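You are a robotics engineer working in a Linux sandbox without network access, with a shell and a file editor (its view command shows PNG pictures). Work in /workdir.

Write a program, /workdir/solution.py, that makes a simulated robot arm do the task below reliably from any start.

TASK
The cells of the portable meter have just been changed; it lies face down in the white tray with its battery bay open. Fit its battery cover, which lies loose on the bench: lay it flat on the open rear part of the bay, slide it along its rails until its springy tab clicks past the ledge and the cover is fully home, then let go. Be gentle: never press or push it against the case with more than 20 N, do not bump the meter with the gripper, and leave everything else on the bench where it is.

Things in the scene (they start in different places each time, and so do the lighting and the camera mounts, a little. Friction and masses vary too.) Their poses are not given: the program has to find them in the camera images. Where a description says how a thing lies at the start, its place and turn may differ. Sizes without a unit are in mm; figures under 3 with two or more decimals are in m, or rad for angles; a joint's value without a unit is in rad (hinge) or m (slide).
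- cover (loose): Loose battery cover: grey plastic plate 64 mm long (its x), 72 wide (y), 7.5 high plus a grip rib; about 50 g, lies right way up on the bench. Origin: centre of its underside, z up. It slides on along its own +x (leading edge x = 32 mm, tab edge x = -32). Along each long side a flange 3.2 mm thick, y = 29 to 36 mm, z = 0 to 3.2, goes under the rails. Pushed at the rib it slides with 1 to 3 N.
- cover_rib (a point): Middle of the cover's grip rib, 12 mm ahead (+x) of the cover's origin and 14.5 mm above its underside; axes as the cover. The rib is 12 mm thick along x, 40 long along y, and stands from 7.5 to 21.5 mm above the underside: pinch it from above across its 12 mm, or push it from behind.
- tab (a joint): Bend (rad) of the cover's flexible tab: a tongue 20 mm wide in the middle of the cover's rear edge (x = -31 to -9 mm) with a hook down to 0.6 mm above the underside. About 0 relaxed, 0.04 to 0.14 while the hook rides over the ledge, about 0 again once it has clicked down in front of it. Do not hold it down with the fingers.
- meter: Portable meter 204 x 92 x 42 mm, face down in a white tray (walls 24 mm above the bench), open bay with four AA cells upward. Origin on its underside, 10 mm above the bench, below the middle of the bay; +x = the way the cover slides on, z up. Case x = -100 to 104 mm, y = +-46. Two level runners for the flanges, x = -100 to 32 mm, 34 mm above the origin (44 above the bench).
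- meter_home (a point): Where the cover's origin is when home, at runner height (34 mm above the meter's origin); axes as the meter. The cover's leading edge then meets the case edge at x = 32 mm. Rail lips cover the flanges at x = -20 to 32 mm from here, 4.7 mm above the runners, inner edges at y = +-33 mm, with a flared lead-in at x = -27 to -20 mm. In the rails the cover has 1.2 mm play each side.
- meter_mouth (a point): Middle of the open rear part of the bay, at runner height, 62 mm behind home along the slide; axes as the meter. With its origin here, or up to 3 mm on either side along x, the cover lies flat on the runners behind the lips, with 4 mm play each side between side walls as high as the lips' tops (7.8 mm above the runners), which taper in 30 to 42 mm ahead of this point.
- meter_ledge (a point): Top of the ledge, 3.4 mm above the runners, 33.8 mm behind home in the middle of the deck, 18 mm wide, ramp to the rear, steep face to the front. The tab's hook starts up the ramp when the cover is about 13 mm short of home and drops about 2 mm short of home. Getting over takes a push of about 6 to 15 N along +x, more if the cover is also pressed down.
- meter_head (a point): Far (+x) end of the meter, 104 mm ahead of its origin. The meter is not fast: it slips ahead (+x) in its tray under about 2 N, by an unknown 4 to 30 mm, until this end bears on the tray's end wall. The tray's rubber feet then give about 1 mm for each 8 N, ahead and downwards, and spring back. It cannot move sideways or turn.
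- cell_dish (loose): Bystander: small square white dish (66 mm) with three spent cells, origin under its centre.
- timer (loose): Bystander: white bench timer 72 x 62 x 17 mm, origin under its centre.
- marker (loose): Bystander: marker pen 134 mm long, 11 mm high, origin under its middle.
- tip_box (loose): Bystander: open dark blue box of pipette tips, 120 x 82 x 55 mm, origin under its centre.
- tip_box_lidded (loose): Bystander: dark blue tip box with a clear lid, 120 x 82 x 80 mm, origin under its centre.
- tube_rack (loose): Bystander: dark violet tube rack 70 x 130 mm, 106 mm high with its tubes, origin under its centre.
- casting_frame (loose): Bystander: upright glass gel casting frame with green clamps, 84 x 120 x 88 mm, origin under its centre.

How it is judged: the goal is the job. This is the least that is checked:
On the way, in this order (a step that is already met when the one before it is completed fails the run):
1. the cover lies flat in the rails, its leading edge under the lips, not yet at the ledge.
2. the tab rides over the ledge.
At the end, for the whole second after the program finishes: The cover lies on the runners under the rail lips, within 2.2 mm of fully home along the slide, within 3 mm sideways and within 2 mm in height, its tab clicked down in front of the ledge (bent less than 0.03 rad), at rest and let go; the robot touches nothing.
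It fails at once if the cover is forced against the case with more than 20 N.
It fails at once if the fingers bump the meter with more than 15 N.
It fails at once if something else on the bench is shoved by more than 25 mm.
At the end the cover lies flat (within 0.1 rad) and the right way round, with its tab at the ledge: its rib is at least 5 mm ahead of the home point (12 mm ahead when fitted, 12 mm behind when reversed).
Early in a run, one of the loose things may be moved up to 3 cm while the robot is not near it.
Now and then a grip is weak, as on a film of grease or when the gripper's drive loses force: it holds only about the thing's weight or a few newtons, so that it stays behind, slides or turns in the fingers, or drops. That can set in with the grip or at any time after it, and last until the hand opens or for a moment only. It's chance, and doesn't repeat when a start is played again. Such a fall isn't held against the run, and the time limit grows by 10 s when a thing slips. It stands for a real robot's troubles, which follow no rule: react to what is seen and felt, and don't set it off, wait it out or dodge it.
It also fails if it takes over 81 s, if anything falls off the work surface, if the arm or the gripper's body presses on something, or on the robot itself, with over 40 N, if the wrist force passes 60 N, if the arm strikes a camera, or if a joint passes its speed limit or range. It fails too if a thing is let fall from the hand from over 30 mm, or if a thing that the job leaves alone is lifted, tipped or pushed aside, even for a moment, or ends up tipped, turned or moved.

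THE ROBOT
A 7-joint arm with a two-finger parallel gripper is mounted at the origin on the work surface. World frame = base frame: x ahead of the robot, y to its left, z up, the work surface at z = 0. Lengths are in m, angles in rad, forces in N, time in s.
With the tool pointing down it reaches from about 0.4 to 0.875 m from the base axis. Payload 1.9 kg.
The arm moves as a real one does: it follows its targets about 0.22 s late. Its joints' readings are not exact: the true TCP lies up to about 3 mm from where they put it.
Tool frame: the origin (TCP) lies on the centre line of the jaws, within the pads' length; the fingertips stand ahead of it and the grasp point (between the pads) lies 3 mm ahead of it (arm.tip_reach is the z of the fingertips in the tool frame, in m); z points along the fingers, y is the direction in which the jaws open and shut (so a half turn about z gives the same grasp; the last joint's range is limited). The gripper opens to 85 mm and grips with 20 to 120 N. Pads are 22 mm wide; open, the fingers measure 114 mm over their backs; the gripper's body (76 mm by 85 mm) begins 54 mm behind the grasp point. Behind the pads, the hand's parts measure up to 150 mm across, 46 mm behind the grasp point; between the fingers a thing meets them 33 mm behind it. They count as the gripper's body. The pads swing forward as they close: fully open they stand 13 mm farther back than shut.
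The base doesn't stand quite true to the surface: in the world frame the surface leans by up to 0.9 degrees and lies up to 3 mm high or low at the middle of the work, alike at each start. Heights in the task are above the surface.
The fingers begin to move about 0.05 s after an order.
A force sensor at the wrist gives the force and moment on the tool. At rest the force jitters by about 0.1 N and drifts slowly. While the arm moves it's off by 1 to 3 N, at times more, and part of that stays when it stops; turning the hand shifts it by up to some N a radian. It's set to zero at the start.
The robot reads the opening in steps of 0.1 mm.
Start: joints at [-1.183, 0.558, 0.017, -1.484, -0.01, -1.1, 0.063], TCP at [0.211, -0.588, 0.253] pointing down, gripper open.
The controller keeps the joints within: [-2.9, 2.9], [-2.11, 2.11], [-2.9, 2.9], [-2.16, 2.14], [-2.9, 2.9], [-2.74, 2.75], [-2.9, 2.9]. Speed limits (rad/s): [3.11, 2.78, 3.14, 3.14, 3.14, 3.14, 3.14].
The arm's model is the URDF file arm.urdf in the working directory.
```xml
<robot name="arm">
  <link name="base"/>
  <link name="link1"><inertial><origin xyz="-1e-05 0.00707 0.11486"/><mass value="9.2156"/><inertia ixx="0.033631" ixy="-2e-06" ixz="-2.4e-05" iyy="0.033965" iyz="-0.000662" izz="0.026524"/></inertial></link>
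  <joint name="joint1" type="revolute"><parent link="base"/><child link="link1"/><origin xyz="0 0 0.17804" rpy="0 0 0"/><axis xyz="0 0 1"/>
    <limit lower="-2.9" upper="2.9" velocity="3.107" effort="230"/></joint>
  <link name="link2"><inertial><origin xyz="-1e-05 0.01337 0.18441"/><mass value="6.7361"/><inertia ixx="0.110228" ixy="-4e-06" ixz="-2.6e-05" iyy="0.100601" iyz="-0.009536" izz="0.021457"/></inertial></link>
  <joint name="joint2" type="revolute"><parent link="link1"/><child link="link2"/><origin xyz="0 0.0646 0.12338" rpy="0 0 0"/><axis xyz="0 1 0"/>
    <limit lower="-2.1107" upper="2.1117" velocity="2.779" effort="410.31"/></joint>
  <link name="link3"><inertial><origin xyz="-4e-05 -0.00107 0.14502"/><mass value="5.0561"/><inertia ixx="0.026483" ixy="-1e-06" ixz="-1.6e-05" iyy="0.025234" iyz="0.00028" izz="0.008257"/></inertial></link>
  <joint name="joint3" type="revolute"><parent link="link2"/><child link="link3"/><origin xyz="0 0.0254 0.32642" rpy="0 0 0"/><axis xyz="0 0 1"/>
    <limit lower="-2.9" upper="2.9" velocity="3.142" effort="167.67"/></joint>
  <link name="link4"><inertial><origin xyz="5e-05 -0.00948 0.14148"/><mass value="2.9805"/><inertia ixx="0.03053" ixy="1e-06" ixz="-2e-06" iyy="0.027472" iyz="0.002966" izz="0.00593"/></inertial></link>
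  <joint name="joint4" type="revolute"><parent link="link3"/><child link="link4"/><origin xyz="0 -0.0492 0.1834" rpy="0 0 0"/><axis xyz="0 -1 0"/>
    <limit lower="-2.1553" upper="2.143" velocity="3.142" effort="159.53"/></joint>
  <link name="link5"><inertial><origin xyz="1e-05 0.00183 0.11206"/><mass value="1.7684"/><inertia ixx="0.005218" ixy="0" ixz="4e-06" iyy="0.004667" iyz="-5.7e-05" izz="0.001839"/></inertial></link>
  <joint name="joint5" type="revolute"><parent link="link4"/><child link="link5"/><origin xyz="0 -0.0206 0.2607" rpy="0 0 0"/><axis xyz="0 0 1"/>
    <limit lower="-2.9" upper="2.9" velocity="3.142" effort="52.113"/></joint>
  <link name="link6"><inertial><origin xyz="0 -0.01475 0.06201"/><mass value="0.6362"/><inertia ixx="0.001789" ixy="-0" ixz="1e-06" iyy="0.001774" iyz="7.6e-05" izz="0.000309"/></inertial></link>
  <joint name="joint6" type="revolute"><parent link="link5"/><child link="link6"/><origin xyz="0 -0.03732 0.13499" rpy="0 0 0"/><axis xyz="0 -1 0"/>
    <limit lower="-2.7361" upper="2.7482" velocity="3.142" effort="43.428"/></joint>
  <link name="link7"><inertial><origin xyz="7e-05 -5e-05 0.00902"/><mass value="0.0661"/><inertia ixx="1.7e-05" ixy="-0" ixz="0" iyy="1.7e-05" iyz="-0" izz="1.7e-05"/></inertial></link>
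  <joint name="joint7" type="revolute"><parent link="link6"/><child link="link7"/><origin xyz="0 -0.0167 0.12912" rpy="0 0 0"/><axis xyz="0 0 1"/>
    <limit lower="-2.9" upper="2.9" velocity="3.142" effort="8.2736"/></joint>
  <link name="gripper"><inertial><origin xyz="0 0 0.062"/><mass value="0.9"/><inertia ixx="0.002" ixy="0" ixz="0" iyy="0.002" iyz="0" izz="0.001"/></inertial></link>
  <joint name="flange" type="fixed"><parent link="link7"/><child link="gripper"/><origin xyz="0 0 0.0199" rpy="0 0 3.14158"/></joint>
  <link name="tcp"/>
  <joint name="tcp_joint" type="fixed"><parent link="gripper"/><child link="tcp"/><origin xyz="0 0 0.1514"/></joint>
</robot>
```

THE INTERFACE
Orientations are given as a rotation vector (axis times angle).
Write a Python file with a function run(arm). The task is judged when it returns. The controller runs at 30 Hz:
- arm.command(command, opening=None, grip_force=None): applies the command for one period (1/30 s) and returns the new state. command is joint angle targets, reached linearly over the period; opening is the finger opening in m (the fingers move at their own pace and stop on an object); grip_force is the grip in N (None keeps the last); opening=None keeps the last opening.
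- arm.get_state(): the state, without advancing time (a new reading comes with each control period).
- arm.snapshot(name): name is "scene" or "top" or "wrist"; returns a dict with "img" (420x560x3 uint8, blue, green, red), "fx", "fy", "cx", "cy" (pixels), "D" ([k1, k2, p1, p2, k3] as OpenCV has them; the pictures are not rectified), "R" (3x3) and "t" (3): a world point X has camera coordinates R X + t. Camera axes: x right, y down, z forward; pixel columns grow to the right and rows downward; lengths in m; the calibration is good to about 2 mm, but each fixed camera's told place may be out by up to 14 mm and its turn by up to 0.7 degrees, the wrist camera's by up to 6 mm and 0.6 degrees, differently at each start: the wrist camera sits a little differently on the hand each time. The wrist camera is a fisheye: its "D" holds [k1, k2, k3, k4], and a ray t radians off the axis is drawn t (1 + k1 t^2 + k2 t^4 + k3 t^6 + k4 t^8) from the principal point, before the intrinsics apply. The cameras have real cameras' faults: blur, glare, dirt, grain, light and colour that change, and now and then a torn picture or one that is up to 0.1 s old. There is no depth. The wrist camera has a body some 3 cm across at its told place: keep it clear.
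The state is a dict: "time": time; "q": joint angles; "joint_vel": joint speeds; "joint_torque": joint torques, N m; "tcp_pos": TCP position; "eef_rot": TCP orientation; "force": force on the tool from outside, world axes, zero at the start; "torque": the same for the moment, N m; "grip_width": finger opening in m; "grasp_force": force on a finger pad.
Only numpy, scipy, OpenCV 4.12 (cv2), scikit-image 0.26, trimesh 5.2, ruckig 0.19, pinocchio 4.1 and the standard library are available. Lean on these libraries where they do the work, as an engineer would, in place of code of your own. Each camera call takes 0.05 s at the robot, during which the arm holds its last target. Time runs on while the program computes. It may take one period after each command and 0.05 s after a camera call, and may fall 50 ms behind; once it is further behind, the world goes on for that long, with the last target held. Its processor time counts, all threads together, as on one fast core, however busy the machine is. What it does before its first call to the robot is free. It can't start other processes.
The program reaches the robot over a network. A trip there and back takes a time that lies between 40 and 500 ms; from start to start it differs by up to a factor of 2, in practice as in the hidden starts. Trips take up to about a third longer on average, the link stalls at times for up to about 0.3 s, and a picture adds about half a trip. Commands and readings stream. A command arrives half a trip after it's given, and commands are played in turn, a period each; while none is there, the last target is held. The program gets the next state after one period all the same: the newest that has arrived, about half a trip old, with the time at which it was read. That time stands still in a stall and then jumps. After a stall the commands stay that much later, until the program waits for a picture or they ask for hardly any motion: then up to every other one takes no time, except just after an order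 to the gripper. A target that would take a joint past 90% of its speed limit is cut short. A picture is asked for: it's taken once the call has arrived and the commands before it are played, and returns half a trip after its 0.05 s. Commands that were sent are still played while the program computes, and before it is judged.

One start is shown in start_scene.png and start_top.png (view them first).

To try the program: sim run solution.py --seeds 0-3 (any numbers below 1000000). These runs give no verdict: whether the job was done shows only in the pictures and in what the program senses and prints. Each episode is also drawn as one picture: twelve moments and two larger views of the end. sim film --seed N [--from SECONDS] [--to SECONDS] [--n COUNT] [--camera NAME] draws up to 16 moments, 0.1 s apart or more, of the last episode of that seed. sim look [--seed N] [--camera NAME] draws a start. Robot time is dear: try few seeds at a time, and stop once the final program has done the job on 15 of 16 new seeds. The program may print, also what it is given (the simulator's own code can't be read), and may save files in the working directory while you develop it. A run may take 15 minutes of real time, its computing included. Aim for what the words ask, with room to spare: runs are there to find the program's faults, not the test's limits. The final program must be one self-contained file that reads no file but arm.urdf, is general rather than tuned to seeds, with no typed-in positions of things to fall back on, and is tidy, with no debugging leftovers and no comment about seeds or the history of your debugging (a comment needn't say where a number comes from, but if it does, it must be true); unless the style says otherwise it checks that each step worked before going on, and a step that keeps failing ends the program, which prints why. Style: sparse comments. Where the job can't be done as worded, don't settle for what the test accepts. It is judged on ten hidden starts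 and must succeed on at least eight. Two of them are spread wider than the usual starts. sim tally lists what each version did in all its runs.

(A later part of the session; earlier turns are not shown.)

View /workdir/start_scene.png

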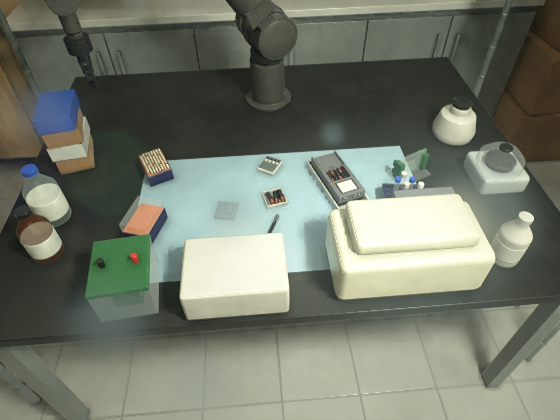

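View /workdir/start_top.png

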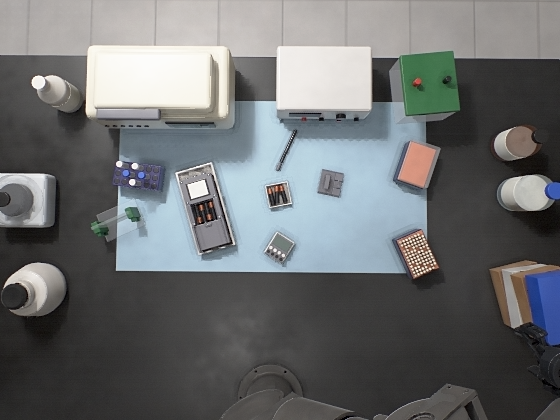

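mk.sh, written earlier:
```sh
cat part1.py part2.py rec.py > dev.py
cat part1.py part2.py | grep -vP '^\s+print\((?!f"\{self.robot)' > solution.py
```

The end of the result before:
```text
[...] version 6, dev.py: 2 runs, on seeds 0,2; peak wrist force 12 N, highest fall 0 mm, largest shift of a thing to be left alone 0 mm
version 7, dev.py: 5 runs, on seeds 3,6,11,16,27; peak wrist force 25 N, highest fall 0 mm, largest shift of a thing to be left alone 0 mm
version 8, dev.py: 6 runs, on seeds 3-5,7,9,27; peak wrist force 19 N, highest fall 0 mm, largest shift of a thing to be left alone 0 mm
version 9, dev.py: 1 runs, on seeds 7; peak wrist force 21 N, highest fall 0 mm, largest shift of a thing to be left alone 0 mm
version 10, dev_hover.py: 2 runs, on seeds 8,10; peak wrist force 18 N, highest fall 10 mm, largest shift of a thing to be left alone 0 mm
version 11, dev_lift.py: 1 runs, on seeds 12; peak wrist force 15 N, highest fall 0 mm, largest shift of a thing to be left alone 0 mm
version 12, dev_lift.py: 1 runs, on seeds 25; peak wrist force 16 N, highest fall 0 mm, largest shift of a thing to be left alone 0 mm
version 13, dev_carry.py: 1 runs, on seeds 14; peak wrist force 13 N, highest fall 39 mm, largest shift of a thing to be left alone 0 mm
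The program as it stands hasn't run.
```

```bash
cd /workdir && sed -n 340,525p solution.py
```

```text
    def touching(self):
        return self.state["force"][2] - self.free_force[2] > TOUCH_FORCE

    def solve(self, T):
        """Inverse kinematics; the elbow swings out only to keep the last joint within its range."""
        q = self.q.copy()
        for _ in range(20):
            J = pin.computeFrameJacobian(self.model, self.data, q, self.frame, pin.LOCAL_WORLD_ALIGNED)
            now = pin.updateFramePlacement(self.model, self.data, self.frame)
            excess = max(abs(q[6]) - 2.2, 0)
            error = np.r_[T[:3, 3] - now.translation, pin.log3(T[:3, :3] @ now.rotation.T),
                          -q[2] - 2.5 * np.sign(q[6]) * excess ** 2]
            allowed = np.clip(q, self.model.lowerPositionLimit + 0.01, self.model.upperPositionLimit - 0.01)
            if abs(error).max() < 1e-6 and abs(q - allowed).max() < 0.06:
                return allowed
            q += np.linalg.solve(np.vstack([J, [0, 0, 1, 0, 0, 0, 5 * excess]]), error)
        raise Failed("a pose is out of the arm's reach")

    def step(self, hand=None):
        if hand is not None:
            self.q, self.hand = self.solve(hand_pose(hand)), np.array(hand)
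        self.state = self.arm.command(self.q, opening=self.opening, grip_force=GRIP_FORCE)
        if self.held is not None and self.width < 6 * MM:
            raise Retry("the cover slipped out of the fingers", self.tool @ self.held)

    def wait(self, seconds):
        for _ in range(round(seconds / DT)):
            self.step()

    def vector(self, T):
        """Hand vector of a tool pose, wound so that the last joint stays in range."""
        radial = np.arctan2(T[1, 3], T[0, 3])
        axis = np.cross([0, 0, 1], -T[:3, 2])
        lean = axis * np.arcsin(norm(axis)) / (norm(axis) + 1e-12)
        turn = wrap(yaw_of(pose(rotvec=-lean) @ T) - radial)
        nearest = self.hand[3] + wrap(turn + radial - self.hand[3]) - radial
        return np.r_[T[:3, 3], radial + (nearest if abs(nearest) < 3.35 else turn), lean[:2]]

    def move(self, T, speed=0.25, via=None, least=0.5):
        """Smooth move, bent towards `via` if given."""
        start, end = self.hand, self.vector(T)
        middle = (start + end) / 2
        if via is not None:
            middle[:3] = via
        length = norm(middle[:3] - start[:3]) + norm(end[:3] - middle[:3])
        swing = np.arctan2(end[1], end[0]) - np.arctan2(start[1], start[0])
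        turn = max(abs(end[3] - start[3] - swing), norm(end[3:] - start[3:]))
        count = int(max(least, length / speed, 2.2 * np.sqrt(length), turn / 1.15) / DT)
        for u in np.arange(1, count + 1) / count:
            u = u ** 3 * (10 - 15 * u + 6 * u * u)
            self.step((1 - u) ** 2 * start + 2 * u * (1 - u) * middle + u * u * end)

    def to_height(self, z, **options):
        self.move(pose((0, 0, z - self.hand[2])) @ hand_pose(self.hand), **options)

    def settle(self, tolerance=0.8 * MM, limit=2.5):
        """Waits until the hand is reported at its target; returns the force on it."""
        forces = []
        for _ in range(int(limit / DT)):
            self.step()
            there = norm(self.state["tcp_pos"] - self.hand[:3]) < tolerance
            forces = forces + [self.state["force"]] if there else []
            if len(forces) >= 4:
                break
        return np.mean(forces or [self.state["force"]], 0)

    def set_opening(self, opening, limit=2.0):
        """Moves the fingers and waits until they have arrived or are stopped by something."""
        self.opening, start, widths = opening, self.width, {}
        for _ in range(int(limit / DT)):
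            self.step()
            widths[self.state["time"]] = self.width
            stopped = len(widths) > 4 and np.ptp(list(widths.values())[-5:]) < 0.25 * MM
            if abs(self.width - opening) < 0.6 * MM or (stopped and abs(self.width - start) > 2 * MM):
                return

    def look(self, pause=0.5):
        self.wait(pause)
        picture = Picture(self.arm.snapshot("wrist"))
        self.step()
        if self.told_mount is None:
            self.told_mount = inv(self.tool) @ picture.camera
        picture.tool = picture.camera @ inv(self.told_mount)
        picture.boxes = hand_boxes(self.width)
        return picture

    def touch_down(self, distance, lead):
        """Lowers the hand until something bears on it; returns the TCP's height at that moment, or None.

        The target stays within `lead` of the reported height, which bounds the force however late the reports are."""
        self.free_force = self.settle()
        hand = self.hand.copy()
        bottom = hand[2] - distance
        for _ in range(int((3 + distance / MM) / DT)):
            height = self.state["tcp_pos"][2]
            if self.touching:
                hand[2] = height
                self.step(hand)
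                return height
            if height < bottom + 0.5 * MM:
                break
            hand[2] = max(hand[2] - 0.006 * DT, height - lead, bottom)
            self.step(hand)
        return None

    def back_off(self, height):
        """Rises out of contact to `height`. The joints stick when they reverse, so it overshoots on purpose."""
        self.to_height(height + 6.5 * MM, least=0.25)
        self.wait(0.15)
        self.to_height(height, least=0.3)
        self.settle()


# ---------------------------------------------------------------- task

RIB_X, PLATE_TOP, RUNNERS, MOUTH_X = 12.0, 7.5, 34.0, -62.5  # mm
CLEARANCE = 3.5  # mm between the fingertips and the cover's plate
LOOK_OPENING, DESCENT_OPENING, GRASP_OPENING, GUIDE_OPENING = 0.05, 0.04, 0.028, 0.018
SAFE_HEIGHT, CARRY_HEIGHT, NEAREST_REACH = 0.15, 0.105, 0.45  # of the TCP
SEATING_FORCE, MOST_FORCE = 9.0, 16.0
LAST_PUSH_TIME = 66.0
WORK_AREA = np.array([(0.33, -0.44), (0.74, 0.44)])
HELD_COVER_BOX = (-40, -52, 15), (40, 52, 36)


def likeness(fit):
    """How well a fit shows the cover; its rib and slots tell it from other square things, and tell its direction."""
    return (fit.support() + fit.support(len(MARKINGS))) / 2


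class Job:
    def __init__(self, arm):
        self.arm, self.robot = arm, Robot(arm)
        self.mount = None  # the wrist camera's pose in the tool frame
        self.mount_support = 0.45
        self.meter, self.meter_known = None, False
        self.side = 1  # the cover's side (y) on which the camera is
        self.held = None  # the cover's pose in the tool frame

    def say(self, text):
        print(f"{self.robot.state['time']:5.1f} s  {text}")

    @property
    def pinch(self):
        """The tool's pose at the rib, in the cover's frame and at the height of its underside."""
        return shift(RIB_X) @ level((0, 0, 0), self.side * np.pi / 2) @ DOWN

    def survey(self):
        """Places the meter roughly from the top camera; returns the likely poses of the cover, best first."""
        for _ in range(3):
            picture = Picture(self.arm.snapshot("top"))
            score, meter = METER_PATTERN.find(picture, *WORK_AREA)[0]
            if score > 0.52:
                break
        self.meter = meter @ shift(z=-40)
        covers = [T for _, T in COVER_PATTERN.find(picture, *WORK_AREA) if norm(T[:2, 3] - meter[:2, 3]) > 0.08]
        self.robot.look(0)
        self.mount = self.robot.told_mount
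        return covers

    def look_down_at(self, place, yaw, height=SAFE_HEIGHT, via=None):
        T = level((*place, height), yaw) @ DOWN @ pose(-self.mount[:3, 3] * [1, 1, 0])
        T[:2, 3] *= max(1, NEAREST_REACH / norm(T[:2, 3]))
        self.robot.move(T, 0.4, via)
        return self.robot.look()

    def recognise(self, picture, guess, radius, fallen):
        """The best fit of the cover near a guess, or None. A fallen cover may lie askew, or on the meter."""
        place = guess[:2, 3]
        spread = (4, 4, 12, 0.1, 0.1, 0.05) if fallen else (3, 3, 5, 0.01, 0.01, 0.04)
        fits = []
        for score, T in COVER_PATTERN.find(picture, place - radius, place + radius)[:2]:
            turns = sorted((Fit(COVER_ON_MAT, [picture], T @ level((0, 0, -5 * MM), k * np.pi / 2), spread, self.mount)
                            for k in range(4)), key=likeness)
            if score > 0.25 and likeness(turns[3]) > likeness(turns[2]) + 0.15:
                fits.append(turns[3])
        if fallen and np.all(abs(self.offset(guess)[:2]) < (160, 100)):
            self.measure_meter([picture], [self.meter])
            start = level((*place, self.meter[2, 3] + (RUNNERS + 4) * MM), yaw_of(guess))
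            fits += [Fit(COVER_ON_CASE, [picture], start @ shift(x, y), (7, 7, 5, 0.06, 0.06, 0.1), self.mount)
                     for x in (-25, 0, 25) for y in (-25, 0, 25)]
        return max((f for f in fits if likeness(f) > (0.56 if fallen else 0.48)), key=likeness, default=None)

    def find_cover(self, guesses, fallen):
        """Looks at each guess from a safe height, then at the whole bench."""
        r = self.robot
```

```bash
cd /workdir && cat t2.py rec.py; ls d | tail -30; ls -t d | head -3
```

```text
import os;os.environ['OPENBLAS_NUM_THREADS']='1'
from ov import *
import time
rng=np.random.default_rng(0)
def pics_of(f):
    pics,log,*_=load(f);P=[Picture(c) for c in pics]
    k=[c['n'] for c in pics].index('wrist');s=log[pics[k]['i']][2];H=inv(pose(s['tcp_pos'],s['eef_rot']))@P[k].camera
    for p,c in zip(P,pics):p.tool=p.camera@inv(H);p.boxes=hand_boxes(log[c['i']][2]['grip_width'])
    return P[k-1:],H
if __name__=='__main__':
  for f,ins in (('d/r2105.pkl',8),('d/r693.pkl',8)):
    P,H=pics_of(f);x=P[2].camera[:2,3]
    s,T=COVER_PATTERN.find(P[2],x-.07,x+.07)[0];t=time.process_time()
    F=[Fit(COVER_ON_MAT,[P[2]],T@level((0,0,-.005),k*np.pi/2)@shift(2),(4,4,5,.01,.01,.06),H,reach=5) for k in range(4)]
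    print(time.process_time()-t,[(round(f.support(),2),round(f.support(len(MARKINGS)),2)) for f in F]);C=max(F,key=Fit.support).pose
    for _ in range(4):
        f2=Fit(COVER_ON_MAT,P[2:4],C,(8,8,6,.01,.01,.05),H@shift(*rng.normal(0,1.5,2)),(4,4,0,.005,.005,.005),reach=14)
        print(f2.pose[:3,3]*1e3,(inv(H)@f2.mount)[:3,3]*1e3,f2.support(),f2.support(len(MARKINGS)))
    m=f2.mount;held=inv(shift(z=32.3)@shift(12)@level((0,0,0),-np.pi/2)@DOWN)
    for k in (4,5,6,7):
      for mod in (COVER_ON_MAT,COVER_ON_CASE):
        g=Fit(mod,[P[k]],held,(2,3,.7,.01,.005,.005),m,held=True,reach=7);print(k,g.pose[:3,3]*1e3,round(g.support(),2),end='   ')
      print()
    x=P[5].camera[:2,3];s,M=METER_PATTERN.find(P[5],x-.1,x+.1)[0]
    for k in 5,6:P[k].boxes+=[HELD_COVER_BOX]
    for pp in P[5:6],P[6:7],P[5:7]:
        g=Fit(METER,pp,M@shift(z=-40),(5,5,6,.01,.01,.07),m,reach=8);print('M',g.pose[:3,3]*1e3,yaw_of(g.pose),g.support())
    M=g.pose
    for p in P[ins:]:
        me=max((Fit(LABEL,[p],M@shift(x),(8,2,2,.003,.003,.005),m,reach=8) for x in (5,15,25)),key=Fit.support)
        g=Fit(COVER_ON_CASE,[p],me.pose@shift(-5,0,34),(5,1.5,1,.01,.01,.01),m,reach=10)
        print('home',(inv(M)@me.pose)[:3,3]*1e3,(inv(me.pose)@g.pose)[:3,3]*1e3,me.support(),g.support())

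import pickle as _pk, traceback as _tb
np.set_printoptions(precision=2, suppress=True, linewidth=160)
_run = run
class _Rec:
    def __init__(s, arm): s.a = arm; s.log = []; s.pics = []; s.tip_reach = arm.tip_reach
    def get_state(s): return s.a.get_state()
    def command(s, q, **k):
        st = s.a.command(q, **k); s.log.append((np.array(q), k, st)); return st
    def snapshot(s, n):
        c = s.a.snapshot(n); s.pics.append(dict(c, n=n, i=len(s.log))); return c
def run(arm):
    r = _Rec(arm)
    try: _run(r)
    except Exception: print(_tb.format_exc()[-700:])
    finally:
        name = f"d/r{abs(int(r.pics[0]['t'][0] * 1e5))}.pkl"
        _pk.dump((r.pics, r.log), open(name, "wb")); print(name)
he.pkl
p0.pkl
p1.pkl
p2_-4420.pkl
p2_-478.pkl
r1063.pkl
r1335.pkl
r1416.pkl
r2044.pkl
r2105.pkl
r23.pkl
r2309.pkl
r2625.pkl
r2792.pkl
r3489.pkl
r3540.pkl
r360.pkl
r4326.pkl
r4420.pkl
r478.pkl
r5418.pkl
r693.pkl
r3489.pkl
r1416.pkl
r2044.pkl
```

```bash
cd /workdir && cat ov.py | head -20; cat > t9.py <<'E'
from t2 import *
import skimage.feature as sf, part1
P,H=pics_of('d/r3489.pkl')
import sys
mod=sys.modules[Pattern.__module__]
g=Pattern.find.__globals__
for k,p in enumerate(P[4:14],4):
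    x=p.camera[:2,3]
    print(k,np.round(p.camera[:3,3],3))
    for md,n in (12,4),(6,6):
        g['peak_local_max']=lambda a,min_distance,num_peaks,exclude_border:sf.peak_local_max(a,min_distance=md,num_peaks=n,exclude_border=False)
        t=time.process_time()
        o=[]
        for s,T in COVER_PATTERN.find(p,x-.14,x+.14):
            F=sorted((Fit(COVER_ON_MAT,[p],T@level((0,0,-.005),j*np.pi/2),(4,4,12,.1,.1,.05),H) for j in range(4)),key=lambda f:f.support()+f.support(len(MARKINGS)))
            l=[(f.support()+f.support(len(MARKINGS)))/2 for f in F]
            o.append((round(s,2),*np.round(T[:2,3]*1e3).astype(int),round(l[3],2),round(l[2],2)))
        print('  ',md,[tuple(map(float,a)) for a in o],round(time.process_time()-t,2))
E
python t9.py
```

```text
from plot import *
def draw(p,T,model,z=8,c=(280,225),h=(75,45),reach=2):
    o=np.subtract(c,h);im=p.raw[o[1]:o[1]+2*h[1],o[0]:o[0]+2*h[0]];lo,hi=np.percentile(im,[3,90]);im=np.clip((im-lo)/(hi-lo)*230,0,255)
    im=cv2.resize(im.astype('u1'),None,fx=z,fy=z,interpolation=cv2.INTER_CUBIC)
    for T,model in zip(T,model):
        S=Scan(p,T,model,reach,np.ones(len(model)));pt,n,pl,w=S.point,S.normal,S.centre+S.nearest,S.clarity;uv=p.project(apply(T,pt));m=uv+n*(pl-(uv*n).sum(1))[:,None]
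        for a,b,k in zip(uv,m,w):
            cv2.circle(im,((a-o+.5)*z).astype(int),2,(0,0,255),-1)
            if k>.3:cv2.circle(im,((b-o+.5)*z).astype(int),2,(0,255,0),-1)
    return im
4 [ 0.71 -0.28  0.22]
   12 [(0.52, 636.0, -241.0, 0.32, 0.3), (0.47, 783.0, -220.0, 0.18, 0.16), (0.45, 753.0, -361.0, 0.16, 0.15), (0.44, 660.0, -382.0, 0.32, 0.25)] 1.31
   6 [(0.52, 636.0, -241.0, 0.32, 0.3), (0.51, 630.0, -271.0, 0.35, 0.28), (0.47, 783.0, -220.0, 0.18, 0.16), (0.45, 753.0, -361.0, 0.16, 0.15), (0.44, 660.0, -382.0, 0.32, 0.25), (0.37, 570.0, -145.0, 0.0, 0.0)] 1.7
5 [0.56 0.08 0.27]
   12 [(0.6, 584.0, -13.0, 0.44, 0.4), (0.6, 548.0, 50.0, 0.29, 0.26), (0.39, 497.0, 182.0, 0.53, 0.42), (0.34, 590.0, 203.0, 0.67, 0.29)] 1.23
   6 [(0.6, 584.0, -13.0, 0.44, 0.4), (0.6, 548.0, 50.0, 0.29, 0.26), (0.39, 497.0, 182.0, 0.53, 0.42), (0.34, 590.0, 203.0, 0.67, 0.29), (0.27, 674.0, 197.0, 0.42, 0.31), (0.19, 479.0, 218.0, 0.0, 0.0)] 1.57
6 [0.56 0.08 0.26]
   12 [(0.62, 585.0, -15.0, 0.47, 0.41), (0.62, 546.0, 51.0, 0.41, 0.32), (0.47, 495.0, 183.0, 0.58, 0.33), (0.31, 594.0, 204.0, 0.49, 0.39)] 1.33
   6 [(0.62, 585.0, -15.0, 0.47, 0.41), (0.62, 546.0, 51.0, 0.41, 0.32), (0.47, 495.0, 183.0, 0.58, 0.33), (0.31, 594.0, 204.0, 0.49, 0.39), (0.31, 489.0, 207.0, 0.65, 0.42), (0.28, 546.0, 192.0, 0.56, 0.46)] 1.78
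7 [0.53 0.   0.32]
   12 [(0.64, 548.0, 49.0, 0.87, 0.42), (0.59, 584.0, -17.0, 0.57, 0.51), (0.27, 392.0, 37.0, 0.36, 0.2), (0.21, 518.0, -137.0, 0.03, 0.02)] 1.21
   6 [(0.64, 548.0, 49.0, 0.87, 0.42), (0.59, 584.0, -17.0, 0.57, 0.51), (0.27, 392.0, 37.0, 0.36, 0.2), (0.21, 518.0, -137.0, 0.03, 0.02), (0.2, 515.0, -116.0, 0.03, 0.03), (0.16, 671.0, -71.0, 0.27, 0.17)] 1.67
8 [0.55 0.05 0.27]
   12 [(0.6, 546.0, 49.0, 0.46, 0.43), (0.6, 585.0, -17.0, 0.57, 0.51), (0.47, 495.0, 181.0, 0.47, 0.34), (0.25, 684.0, -77.0, 0.13, 0.1)] 1.36
   6 [(0.6, 546.0, 49.0, 0.46, 0.43), (0.6, 585.0, -17.0, 0.57, 0.51), (0.47, 495.0, 181.0, 0.47, 0.34), (0.25, 684.0, -77.0, 0.13, 0.1), (0.19, 441.0, -65.0, 0.07, 0.03), (0.19, 639.0, 187.0, 0.44, 0.32)] 1.98
9 [0.55 0.05 0.26]
   12 [(0.62, 549.0, 44.0, 0.83, 0.39), (0.61, 585.0, -19.0, 0.55, 0.44), (0.45, 495.0, 179.0, 0.47, 0.28), (0.31, 426.0, -88.0, 0.0, 0.0)] 0.98
   6 [(0.62, 549.0, 44.0, 0.83, 0.39), (0.61, 585.0, -19.0, 0.55, 0.44), (0.45, 495.0, 179.0, 0.47, 0.28), (0.31, 426.0, -88.0, 0.0, 0.0), (0.24, 546.0, 188.0, 0.46, 0.38), (0.21, 636.0, 188.0, 0.3, 0.29)] 1.46
10 [0.48 0.37 0.27]
   12 [(0.51, 485.0, 358.0, 0.29, 0.27), (0.45, 614.0, 268.0, 0.41, 0.4), (0.42, 470.0, 235.0, 0.5, 0.41), (0.4, 404.0, 481.0, 0.15, 0.14)] 0.83
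   6 [(0.51, 485.0, 358.0, 0.29, 0.27), (0.45, 614.0, 268.0, 0.41, 0.4), (0.42, 470.0, 235.0, 0.5, 0.41), (0.41, 557.0, 256.0, 0.4, 0.39), (0.4, 404.0, 481.0, 0.15, 0.14), (0.39, 560.0, 481.0, 0.16, 0.15)] 1.55
11 [0.48 0.38 0.26]
   12 [(0.49, 484.0, 358.0, 0.27, 0.23), (0.48, 610.0, 268.0, 0.39, 0.38), (0.43, 475.0, 235.0, 0.36, 0.3), (0.4, 559.0, 481.0, 0.17, 0.15)] 1.17
   6 [(0.49, 484.0, 358.0, 0.27, 0.23), (0.48, 610.0, 268.0, 0.39, 0.38), (0.43, 475.0, 235.0, 0.36, 0.3), (0.4, 559.0, 481.0, 0.17, 0.15), (0.4, 430.0, 481.0, 0.2, 0.17), (0.26, 352.0, 508.0, 0.21, 0.17)] 1.58
12 [ 0.58 -0.02  0.27]
   12 [(0.63, 549.0, 48.0, 0.81, 0.41), (0.61, 582.0, -15.0, 0.52, 0.41), (0.23, 579.0, -150.0, 0.03, 0.03), (0.22, 474.0, -123.0, 0.03, 0.03)] 1.18
   6 [(0.63, 549.0, 48.0, 0.81, 0.41), (0.61, 582.0, -15.0, 0.52, 0.41), (0.23, 579.0, -150.0, 0.03, 0.03), (0.22, 474.0, -123.0, 0.03, 0.03), (0.17, 441.0, -72.0, 0.02, 0.02), (0.17, 573.0, 120.0, 0.26, 0.15)] 1.61
13 [0.64 0.05 0.19]
   12 [(0.66, 580.0, -16.0, 0.54, 0.5), (0.51, 559.0, 44.0, 0.72, 0.22), (0.42, 772.0, 5.0, 0.13, 0.12), (0.39, 763.0, 164.0, 0.14, 0.12)] 1.44
   6 [(0.66, 580.0, -16.0, 0.54, 0.5), (0.51, 559.0, 44.0, 0.72, 0.22), (0.42, 772.0, 5.0, 0.13, 0.12), (0.39, 763.0, 164.0, 0.14, 0.12), (0.33, 532.0, 158.0, 0.0, 0.0), (0.27, 772.0, -58.0, 0.16, 0.15)] 1.83
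```

```bash
cd /workdir && cat > t9.py <<'E'
from t2 import *
P,H=pics_of('d/r3489.pkl')
L=lambda f:(f.support()+f.support(len(MARKINGS)))/2
for k in (5,6,7,8,9,12):
    p=P[k];x=p.camera[:2,3]
    for s,T in COVER_PATTERN.find(p,x-.14,x+.14)[:2]:
        o=[]
        for z,sp in (-.005,(4,4,12,.1,.1,.05)),(0.003,(4,4,8,.15,.15,.05)),(0.003,(6,6,8,.15,.15,.1)),(-.005,(6,6,12,.1,.1,.1)):
            F=sorted((Fit(COVER_ON_MAT,[p],T@level((0,0,z),j*np.pi/2),sp,H) for j in range(4)),key=L)
            o.append((round(L(F[3]),2),round(L(F[2]),2)))
        print(k,np.round(T[:2,3]*1e3),round(yaw_of(T),2),np.array(o).tolist(), np.round(F[3].pose[:3,3]*1e3),round(tilt_of(F[3].pose),2),round(yaw_of(F[3].pose),2))
E
python t9.py
```

```text
5 [584. -13.] 1.36 [[0.44, 0.4], [0.43, 0.43], [0.43, 0.42], [0.45, 0.4]] [589. -13.  -5.] 0.2 2.88
5 [548.  50.] 0.94 [[0.29, 0.26], [0.29, 0.25], [0.75, 0.29], [0.75, 0.29]] [558.  49.  11.] 0.19 1.19
6 [585. -15.] 1.36 [[0.47, 0.41], [0.47, 0.41], [0.41, 0.37], [0.47, 0.41]] [587. -14.  -1.] 0.12 -0.23
6 [546.  51.] 1.15 [[0.41, 0.32], [0.8, 0.41], [0.8, 0.4], [0.8, 0.39]] [557.  48.  10.] 0.19 1.19
7 [548.  49.] 1.15 [[0.87, 0.42], [0.87, 0.34], [0.87, 0.44], [0.87, 0.42]] [556.  43.  14.] 0.22 1.2
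7 [584. -17.] 1.26 [[0.57, 0.51], [0.55, 0.4], [0.54, 0.41], [0.55, 0.45]] [589. -14.  -8.] 0.12 -0.21
8 [546.  49.] 1.15 [[0.46, 0.43], [0.86, 0.42], [0.87, 0.43], [0.87, 0.45]] [556.  44.  11.] 0.22 1.2
8 [585. -17.] 1.36 [[0.57, 0.51], [0.57, 0.51], [0.57, 0.51], [0.57, 0.51]] [587. -16.  -3.] 0.13 -0.21
9 [549.  44.] 1.05 [[0.83, 0.39], [0.83, 0.32], [0.83, 0.37], [0.83, 0.43]] [557.  42.  11.] 0.21 1.21
9 [585. -19.] 1.36 [[0.55, 0.44], [0.55, 0.47], [0.55, 0.47], [0.54, 0.44]] [588. -18.  -0.] 0.13 -0.23
12 [549.  48.] 1.15 [[0.81, 0.41], [0.81, 0.39], [0.81, 0.38], [0.81, 0.41]] [556.  43.  11.] 0.22 1.19
12 [582. -15.] 1.36 [[0.52, 0.41], [0.51, 0.44], [0.49, 0.4], [0.53, 0.47]] [586. -12.  -2.] 0.22 -0.19
```

```bash
cd /workdir && sed -i 's/spread = (4, 4, 12, 0.1, 0.1, 0.05) if fallen/spread = (6, 6, 12, 0.1, 0.1, 0.1) if fallen/' part2.py && sh mk.sh && awk 'length>120' solution.py; grep -n "6, 6, 12" solution.py; sim run solution.py --seeds 100-103
```

```text
509:        spread = (6, 6, 12, 0.1, 0.1, 0.1) if fallen else (3, 3, 5, 0.01, 0.01, 0.04)
seed 100: ran (52.73 s, 0.75 s of it while the program computed)
  peaks (forces smoothed over 0.04 s; joint_speed as a share of its limit): {'wrist_N': 12.01, 'joint_speed': 0.62}
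  printed:
     16.7 s  the cover slipped out of the fingers
     39.4 s  the cover lies on the runners
     47.9 s  pushed to 9.1 N, after a clear click
     51.2 s  the cover is home, measured 0.5 mm from its stop
seed 101: ran (42.68 s, 0.59 s of it while the program computed)
  peaks (forces smoothed over 0.04 s; joint_speed as a share of its limit): {'wrist_N': 16.72, 'joint_speed': 0.63}
  printed:
     26.9 s  the cover lies on the runners
     37.9 s  pushed to 9.0 N, after a clear click
     41.1 s  the cover is home, measured 0.6 mm from its stop
seed 102: ran (44.38 s, 0.68 s of it while the program computed)
  peaks (forces smoothed over 0.04 s; joint_speed as a share of its limit): {'wrist_N': 21.58, 'joint_speed': 0.6}
  printed:
     12.9 s  the cover slipped out of the fingers
     31.8 s  the cover lies on the runners
     39.7 s  pushed to 9.2 N, after a clear click
     42.9 s  the cover is home, measured -0.6 mm from its stop
seed 103: ran (36.24 s, 0.57 s of it while the program computed)
  peaks (forces smoothed over 0.04 s; joint_speed as a share of its limit): {'wrist_N': 19.43, 'joint_speed': 0.64}
  printed:
     23.4 s  the cover lies on the runners
     31.5 s  pushed to 9.1 N, after a clear click
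     34.7 s  the cover is home, measured 1.3 mm from its stop
seed 100 drawn, picture: /workdir/pics/film_31_100.png
seed 101 drawn, picture: /workdir/pics/film_31_101.png
seed 102 drawn, picture: /workdir/pics/film_31_102.png
seed 103 drawn, picture: /workdir/pics/film_31_103.png
4 run
```

View /workdir/pics/film_31_100.png

View /workdir/pics/film_31_102.png

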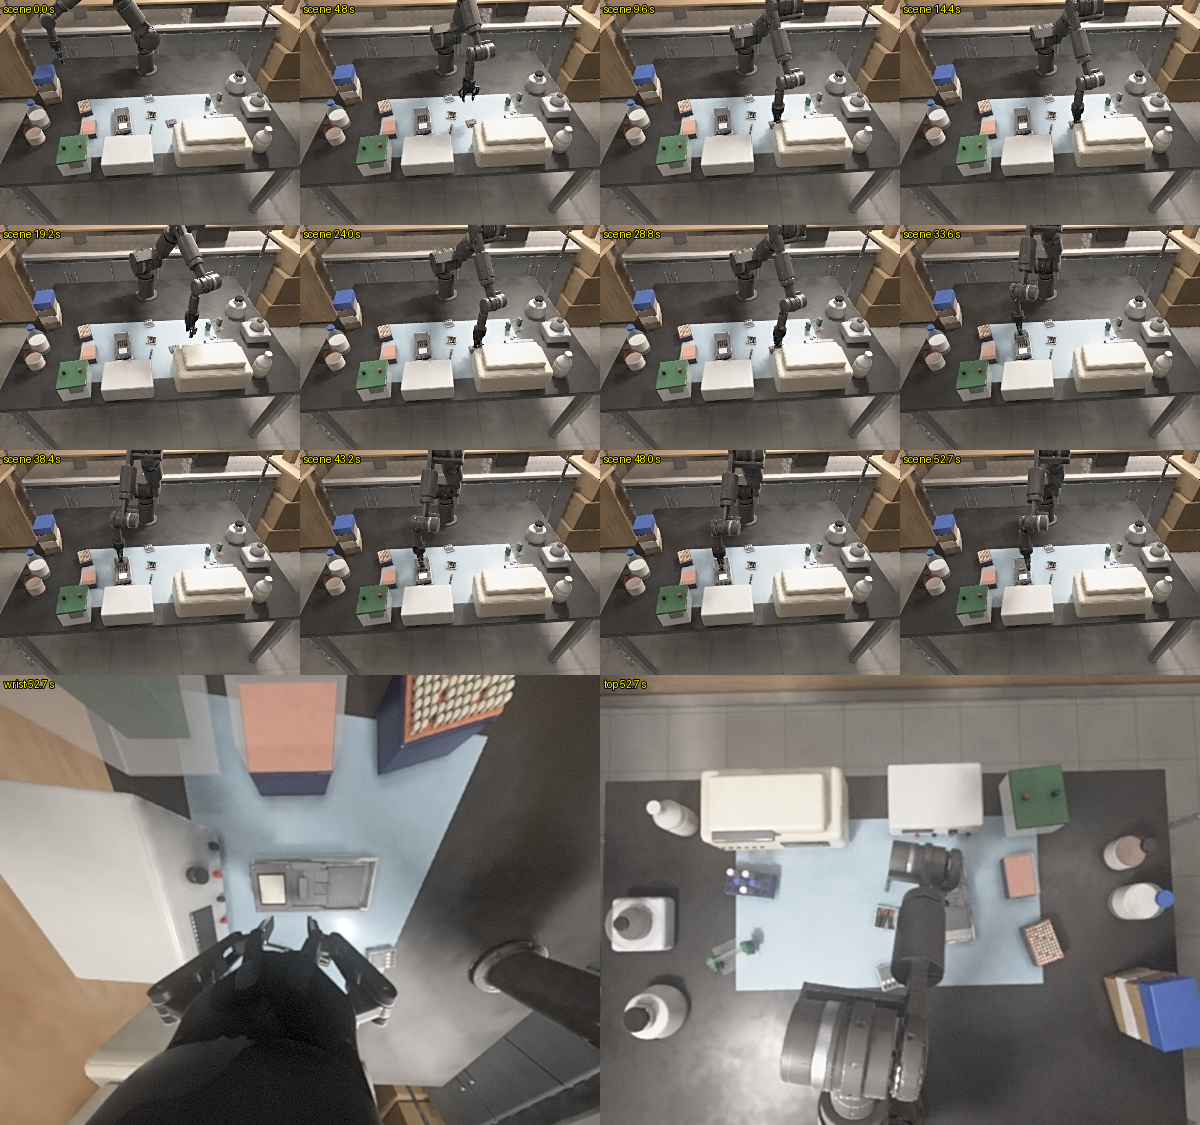

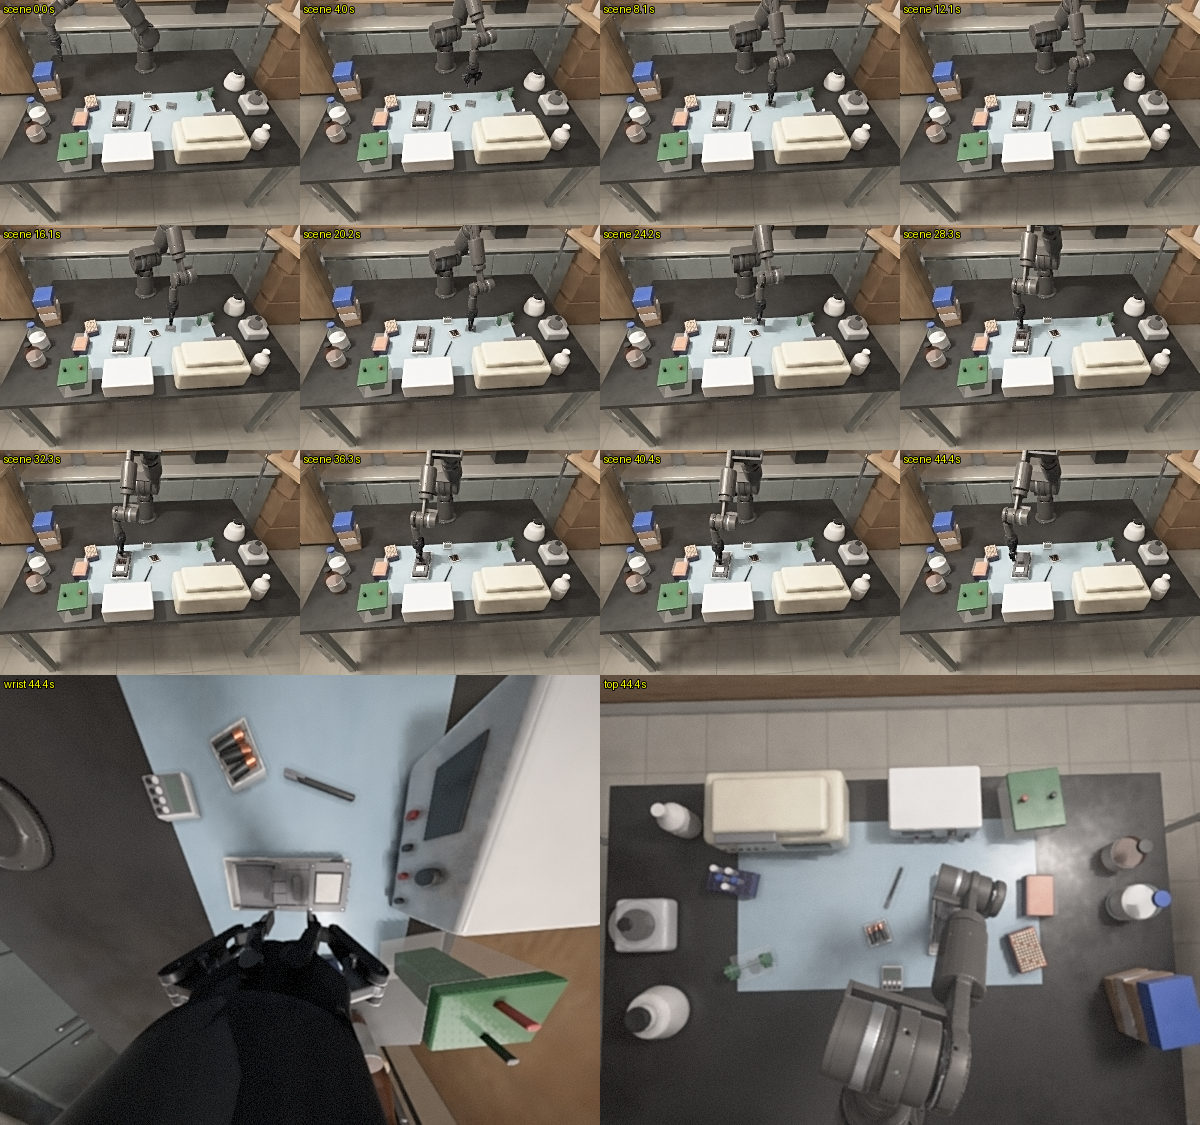

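```bash
cd /workdir && sim film --seed 102 --from 10.8 --to 13.4 --n 12 --camera wrist; sim film --seed 100 --from 14.5 --to 17.2 --n 12 --camera wrist
```

```text
picture: /workdir/pics/part_0_102.png
picture: /workdir/pics/part_1_100.png
```

View /workdir/pics/part_0_102.png

View /workdir/pics/part_1_100.png

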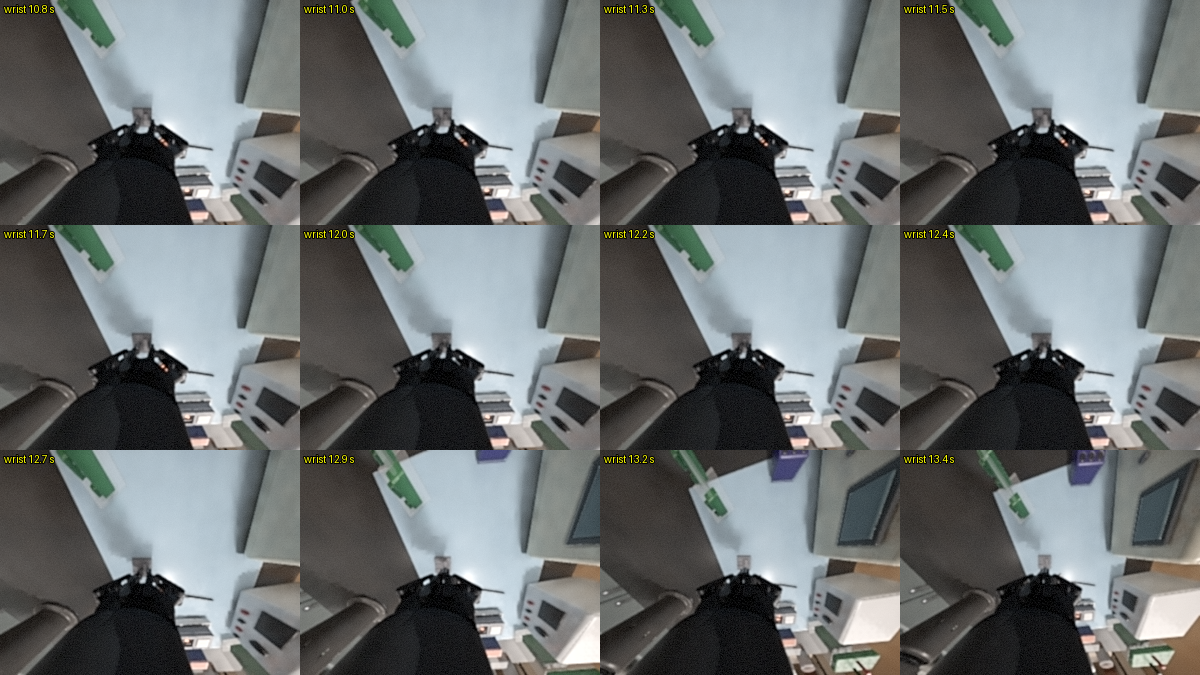

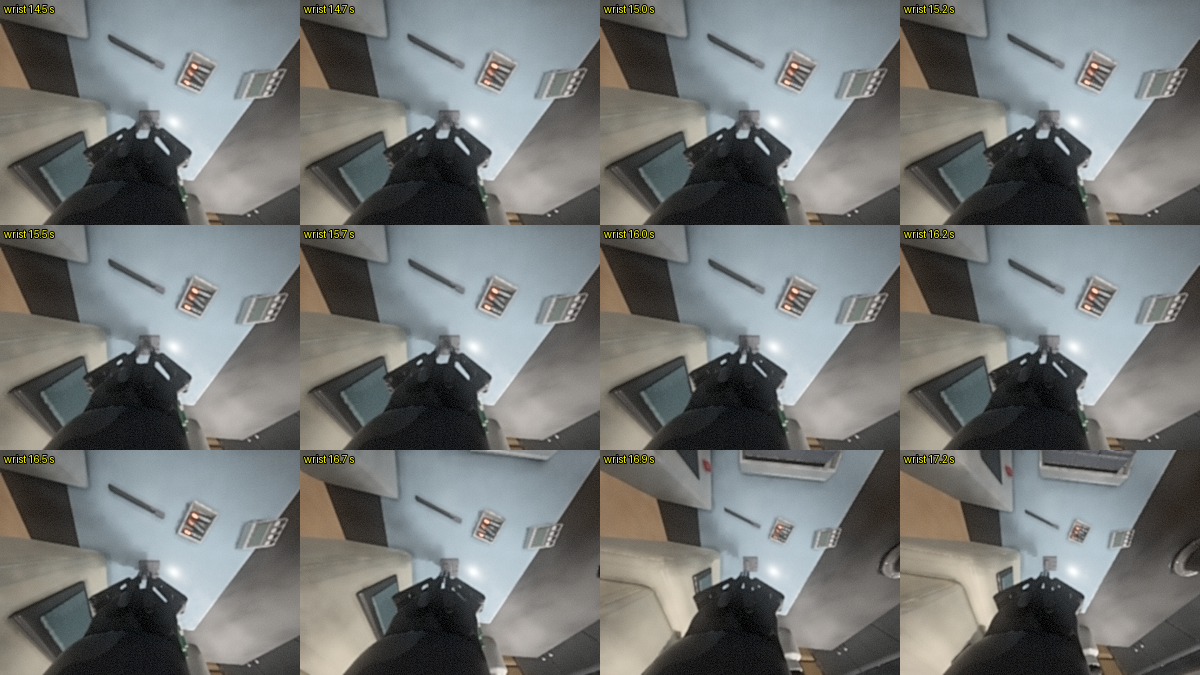

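```bash
cd /workdir && sim run solution.py --seeds 104-109
```

```text
seed 104: ran (43.75 s, 0.57 s of it while the program computed)
  peaks (forces smoothed over 0.04 s; joint_speed as a share of its limit): {'wrist_N': 18.27, 'joint_speed': 0.49}
  printed:
     28.9 s  the cover lies on the runners
     38.9 s  pushed to 9.1 N, after a clear click
     42.1 s  the cover is home, measured 1.0 mm from its stop
seed 105: ran (39.37 s, 0.63 s of it while the program computed)
  peaks (forces smoothed over 0.04 s; joint_speed as a share of its limit): {'wrist_N': 18.59, 'joint_speed': 0.66}
  printed:
     25.2 s  the cover lies on the runners
     34.6 s  pushed to 9.3 N, after a clear click
     37.9 s  the cover is home, measured 0.3 mm from its stop
seed 106: ran (37.58 s, 0.76 s of it while the program computed)
  peaks (forces smoothed over 0.04 s; joint_speed as a share of its limit): {'wrist_N': 11.64, 'joint_speed': 0.58}
  printed:
     25.0 s  the cover lies on the runners
     32.8 s  pushed to 9.1 N, after a clear click
     36.1 s  the cover is home, measured -0.2 mm from its stop
seed 107: ran (33.26 s, 0.65 s of it while the program computed)
  peaks (forces smoothed over 0.04 s; joint_speed as a share of its limit): {'wrist_N': 13.63, 'joint_speed': 0.39}
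  printed:
     19.9 s  the cover lies on the runners
     28.6 s  pushed to 9.1 N, after a clear click
     31.8 s  the cover is home, measured 0.8 mm from its stop
seed 108: ran (41.13 s, 0.4 s of it while the program computed)
  peaks (forces smoothed over 0.04 s; joint_speed as a share of its limit): {'wrist_N': 14.06, 'joint_speed': 0.67}
  printed:
     26.2 s  the cover lies on the runners
     36.2 s  pushed to 9.1 N, after a clear click
     39.6 s  the cover is home, measured -0.3 mm from its stop
seed 109: ran (41.3 s, 0.64 s of it while the program computed)
  peaks (forces smoothed over 0.04 s; joint_speed as a share of its limit): {'wrist_N': 16.11, 'joint_speed': 0.66}
  printed:
     26.8 s  the cover lies on the runners
     36.5 s  pushed to 9.0 N, after a clear click
     39.8 s  the cover is home, measured 0.6 mm from its stop
seed 104 drawn, picture: /workdir/pics/film_37_104.png
seed 105 drawn, picture: /workdir/pics/film_37_105.png
seed 106 drawn, picture: /workdir/pics/film_37_106.png
seed 107 drawn, picture: /workdir/pics/film_37_107.png
seed 108 drawn, picture: /workdir/pics/film_37_108.png
seed 109 drawn, picture: /workdir/pics/film_37_109.png
6 run
```

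```bash
cd /workdir && sim run solution.py --seeds 110-115
```

```text
seed 110: ran (45.78 s, 0.64 s of it while the program computed)
  peaks (forces smoothed over 0.04 s; joint_speed as a share of its limit): {'wrist_N': 11.77, 'joint_speed': 0.55}
  printed:
     30.1 s  the cover lies on the runners
     40.9 s  pushed to 9.1 N, after a clear click
     44.2 s  the cover is home, measured -0.6 mm from its stop
seed 111: ran (40.87 s, 0.54 s of it while the program computed)
  peaks (forces smoothed over 0.04 s; joint_speed as a share of its limit): {'wrist_N': 15.36, 'joint_speed': 0.62}
  printed:
     27.0 s  the cover lies on the runners
     36.0 s  pushed to 9.4 N, after a clear click
     39.3 s  the cover is home, measured -0.2 mm from its stop
seed 112: ran (43.33 s, 0.57 s of it while the program computed)
  peaks (forces smoothed over 0.04 s; joint_speed as a share of its limit): {'wrist_N': 18.05, 'joint_speed': 0.57}
  printed:
     27.4 s  the cover lies on the runners
     38.6 s  pushed to 9.1 N, after a clear click
     41.8 s  the cover is home, measured 0.7 mm from its stop
seed 113: ran (36.08 s, 0.57 s of it while the program computed)
  peaks (forces smoothed over 0.04 s; joint_speed as a share of its limit): {'wrist_N': 15.39, 'joint_speed': 0.6}
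  printed:
     22.7 s  the cover lies on the runners
     31.4 s  pushed to 9.2 N, after a clear click
     34.6 s  the cover is home, measured 0.3 mm from its stop
seed 114: ran (34.26 s, 0.65 s of it while the program computed)
  peaks (forces smoothed over 0.04 s; joint_speed as a share of its limit): {'wrist_N': 12.79, 'joint_speed': 0.45}
  printed:
     20.7 s  the cover lies on the runners
     29.6 s  pushed to 9.4 N, after a clear click
     32.8 s  the cover is home, measured -0.5 mm from its stop
seed 115: ran (41.96 s, 0.56 s of it while the program computed)
  peaks (forces smoothed over 0.04 s; joint_speed as a share of its limit): {'wrist_N': 15.09, 'joint_speed': 0.63}
  printed:
     26.3 s  the cover lies on the runners
     37.0 s  pushed to 9.2 N, after a clear click
     40.3 s  the cover is home, measured 0.1 mm from its stop
seed 110 drawn, picture: /workdir/pics/film_43_110.png
seed 111 drawn, picture: /workdir/pics/film_43_111.png
seed 112 drawn, picture: /workdir/pics/film_43_112.png
seed 113 drawn, picture: /workdir/pics/film_43_113.png
seed 114 drawn, picture: /workdir/pics/film_43_114.png
seed 115 drawn, picture: /workdir/pics/film_43_115.png
6 run
```

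```bash
cd /workdir && python - <<'E'
import cv2,glob,numpy as np
T=[]
for s in range(100,116):
    im=cv2.imread(glob.glob(f'pics/film_*_{s}.png')[0])[675:,:600][150:260,210:390]
    im=cv2.resize(im,None,fx=2.2,fy=2.2,interpolation=cv2.INTER_CUBIC);cv2.putText(im,str(s),(5,20),0,.7,(0,0,255),2);T.append(im)
cv2.imwrite('m.png',np.vstack([np.hstack(T[i:i+4]) for i in range(0,16,4)]))
E
sim tally | tail -3; grep -n -i "seed\|debug\|print(" solution.py; wc -l solution.py
```

View /workdir/m.png

```text
version 12, dev_lift.py: 1 runs, on seeds 25; peak wrist force 16 N, highest fall 0 mm, largest shift of a thing to be left alone 0 mm
version 13, dev_carry.py: 1 runs, on seeds 14; peak wrist force 13 N, highest fall 39 mm, largest shift of a thing to be left alone 0 mm
version 14, solution.py as it stands: 16 runs, on seeds 100-115; peak wrist force 22 N, highest fall 1 mm, largest shift of a thing to be left alone 0 mm
480:        print(f"{self.robot.state['time']:5.1f} s  {text}")
783 solution.py
```

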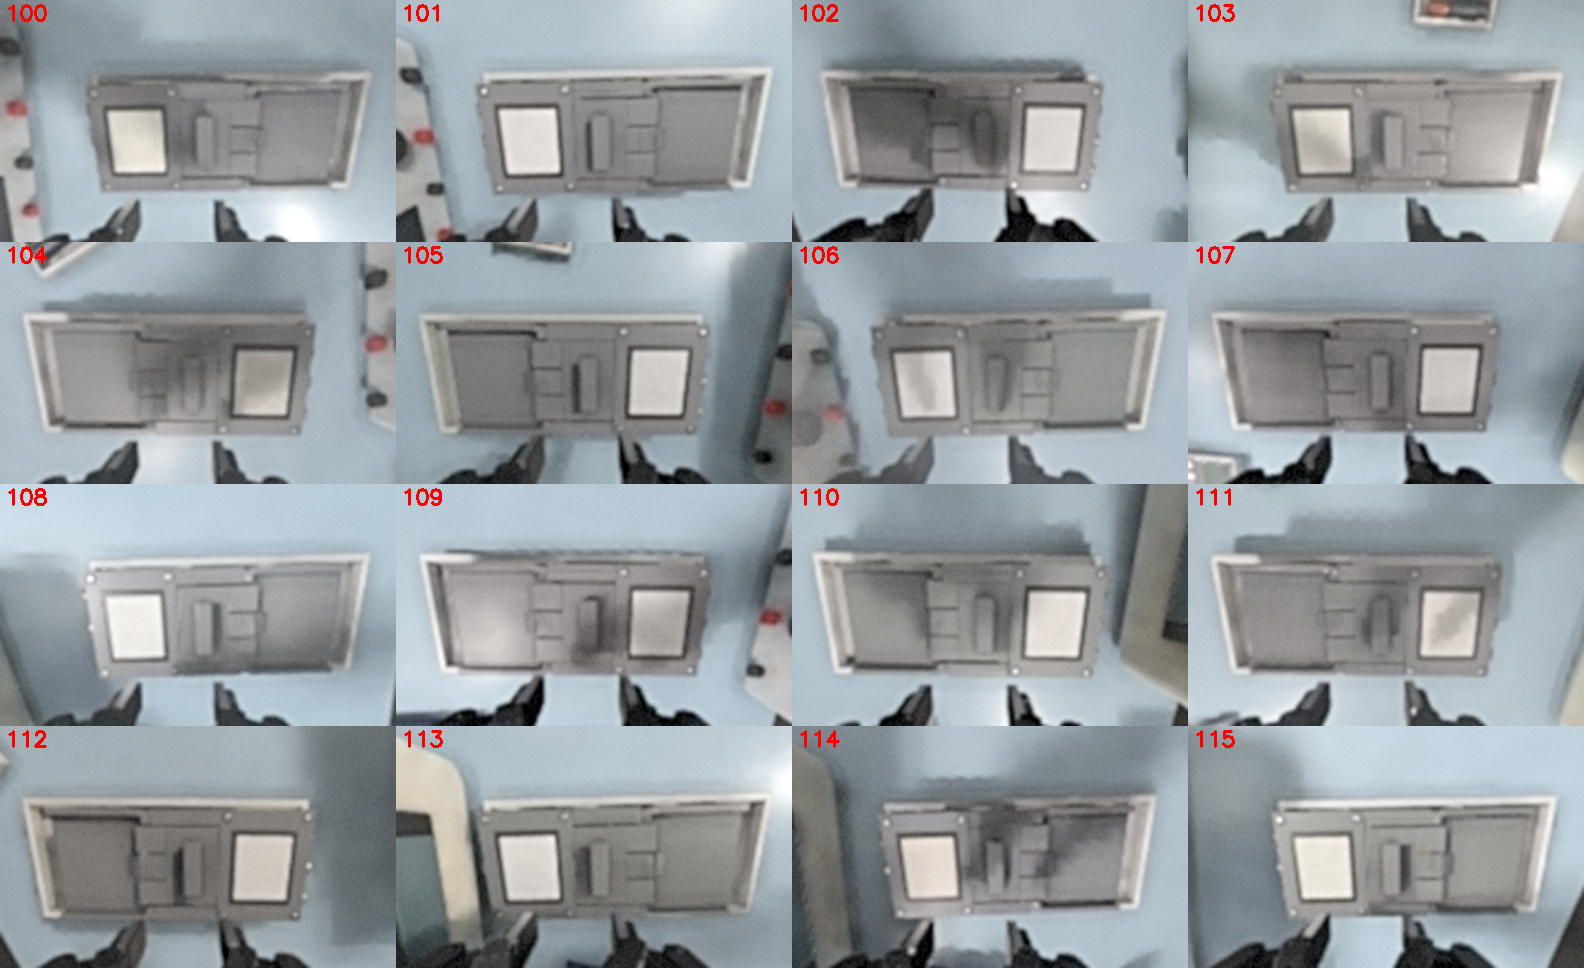

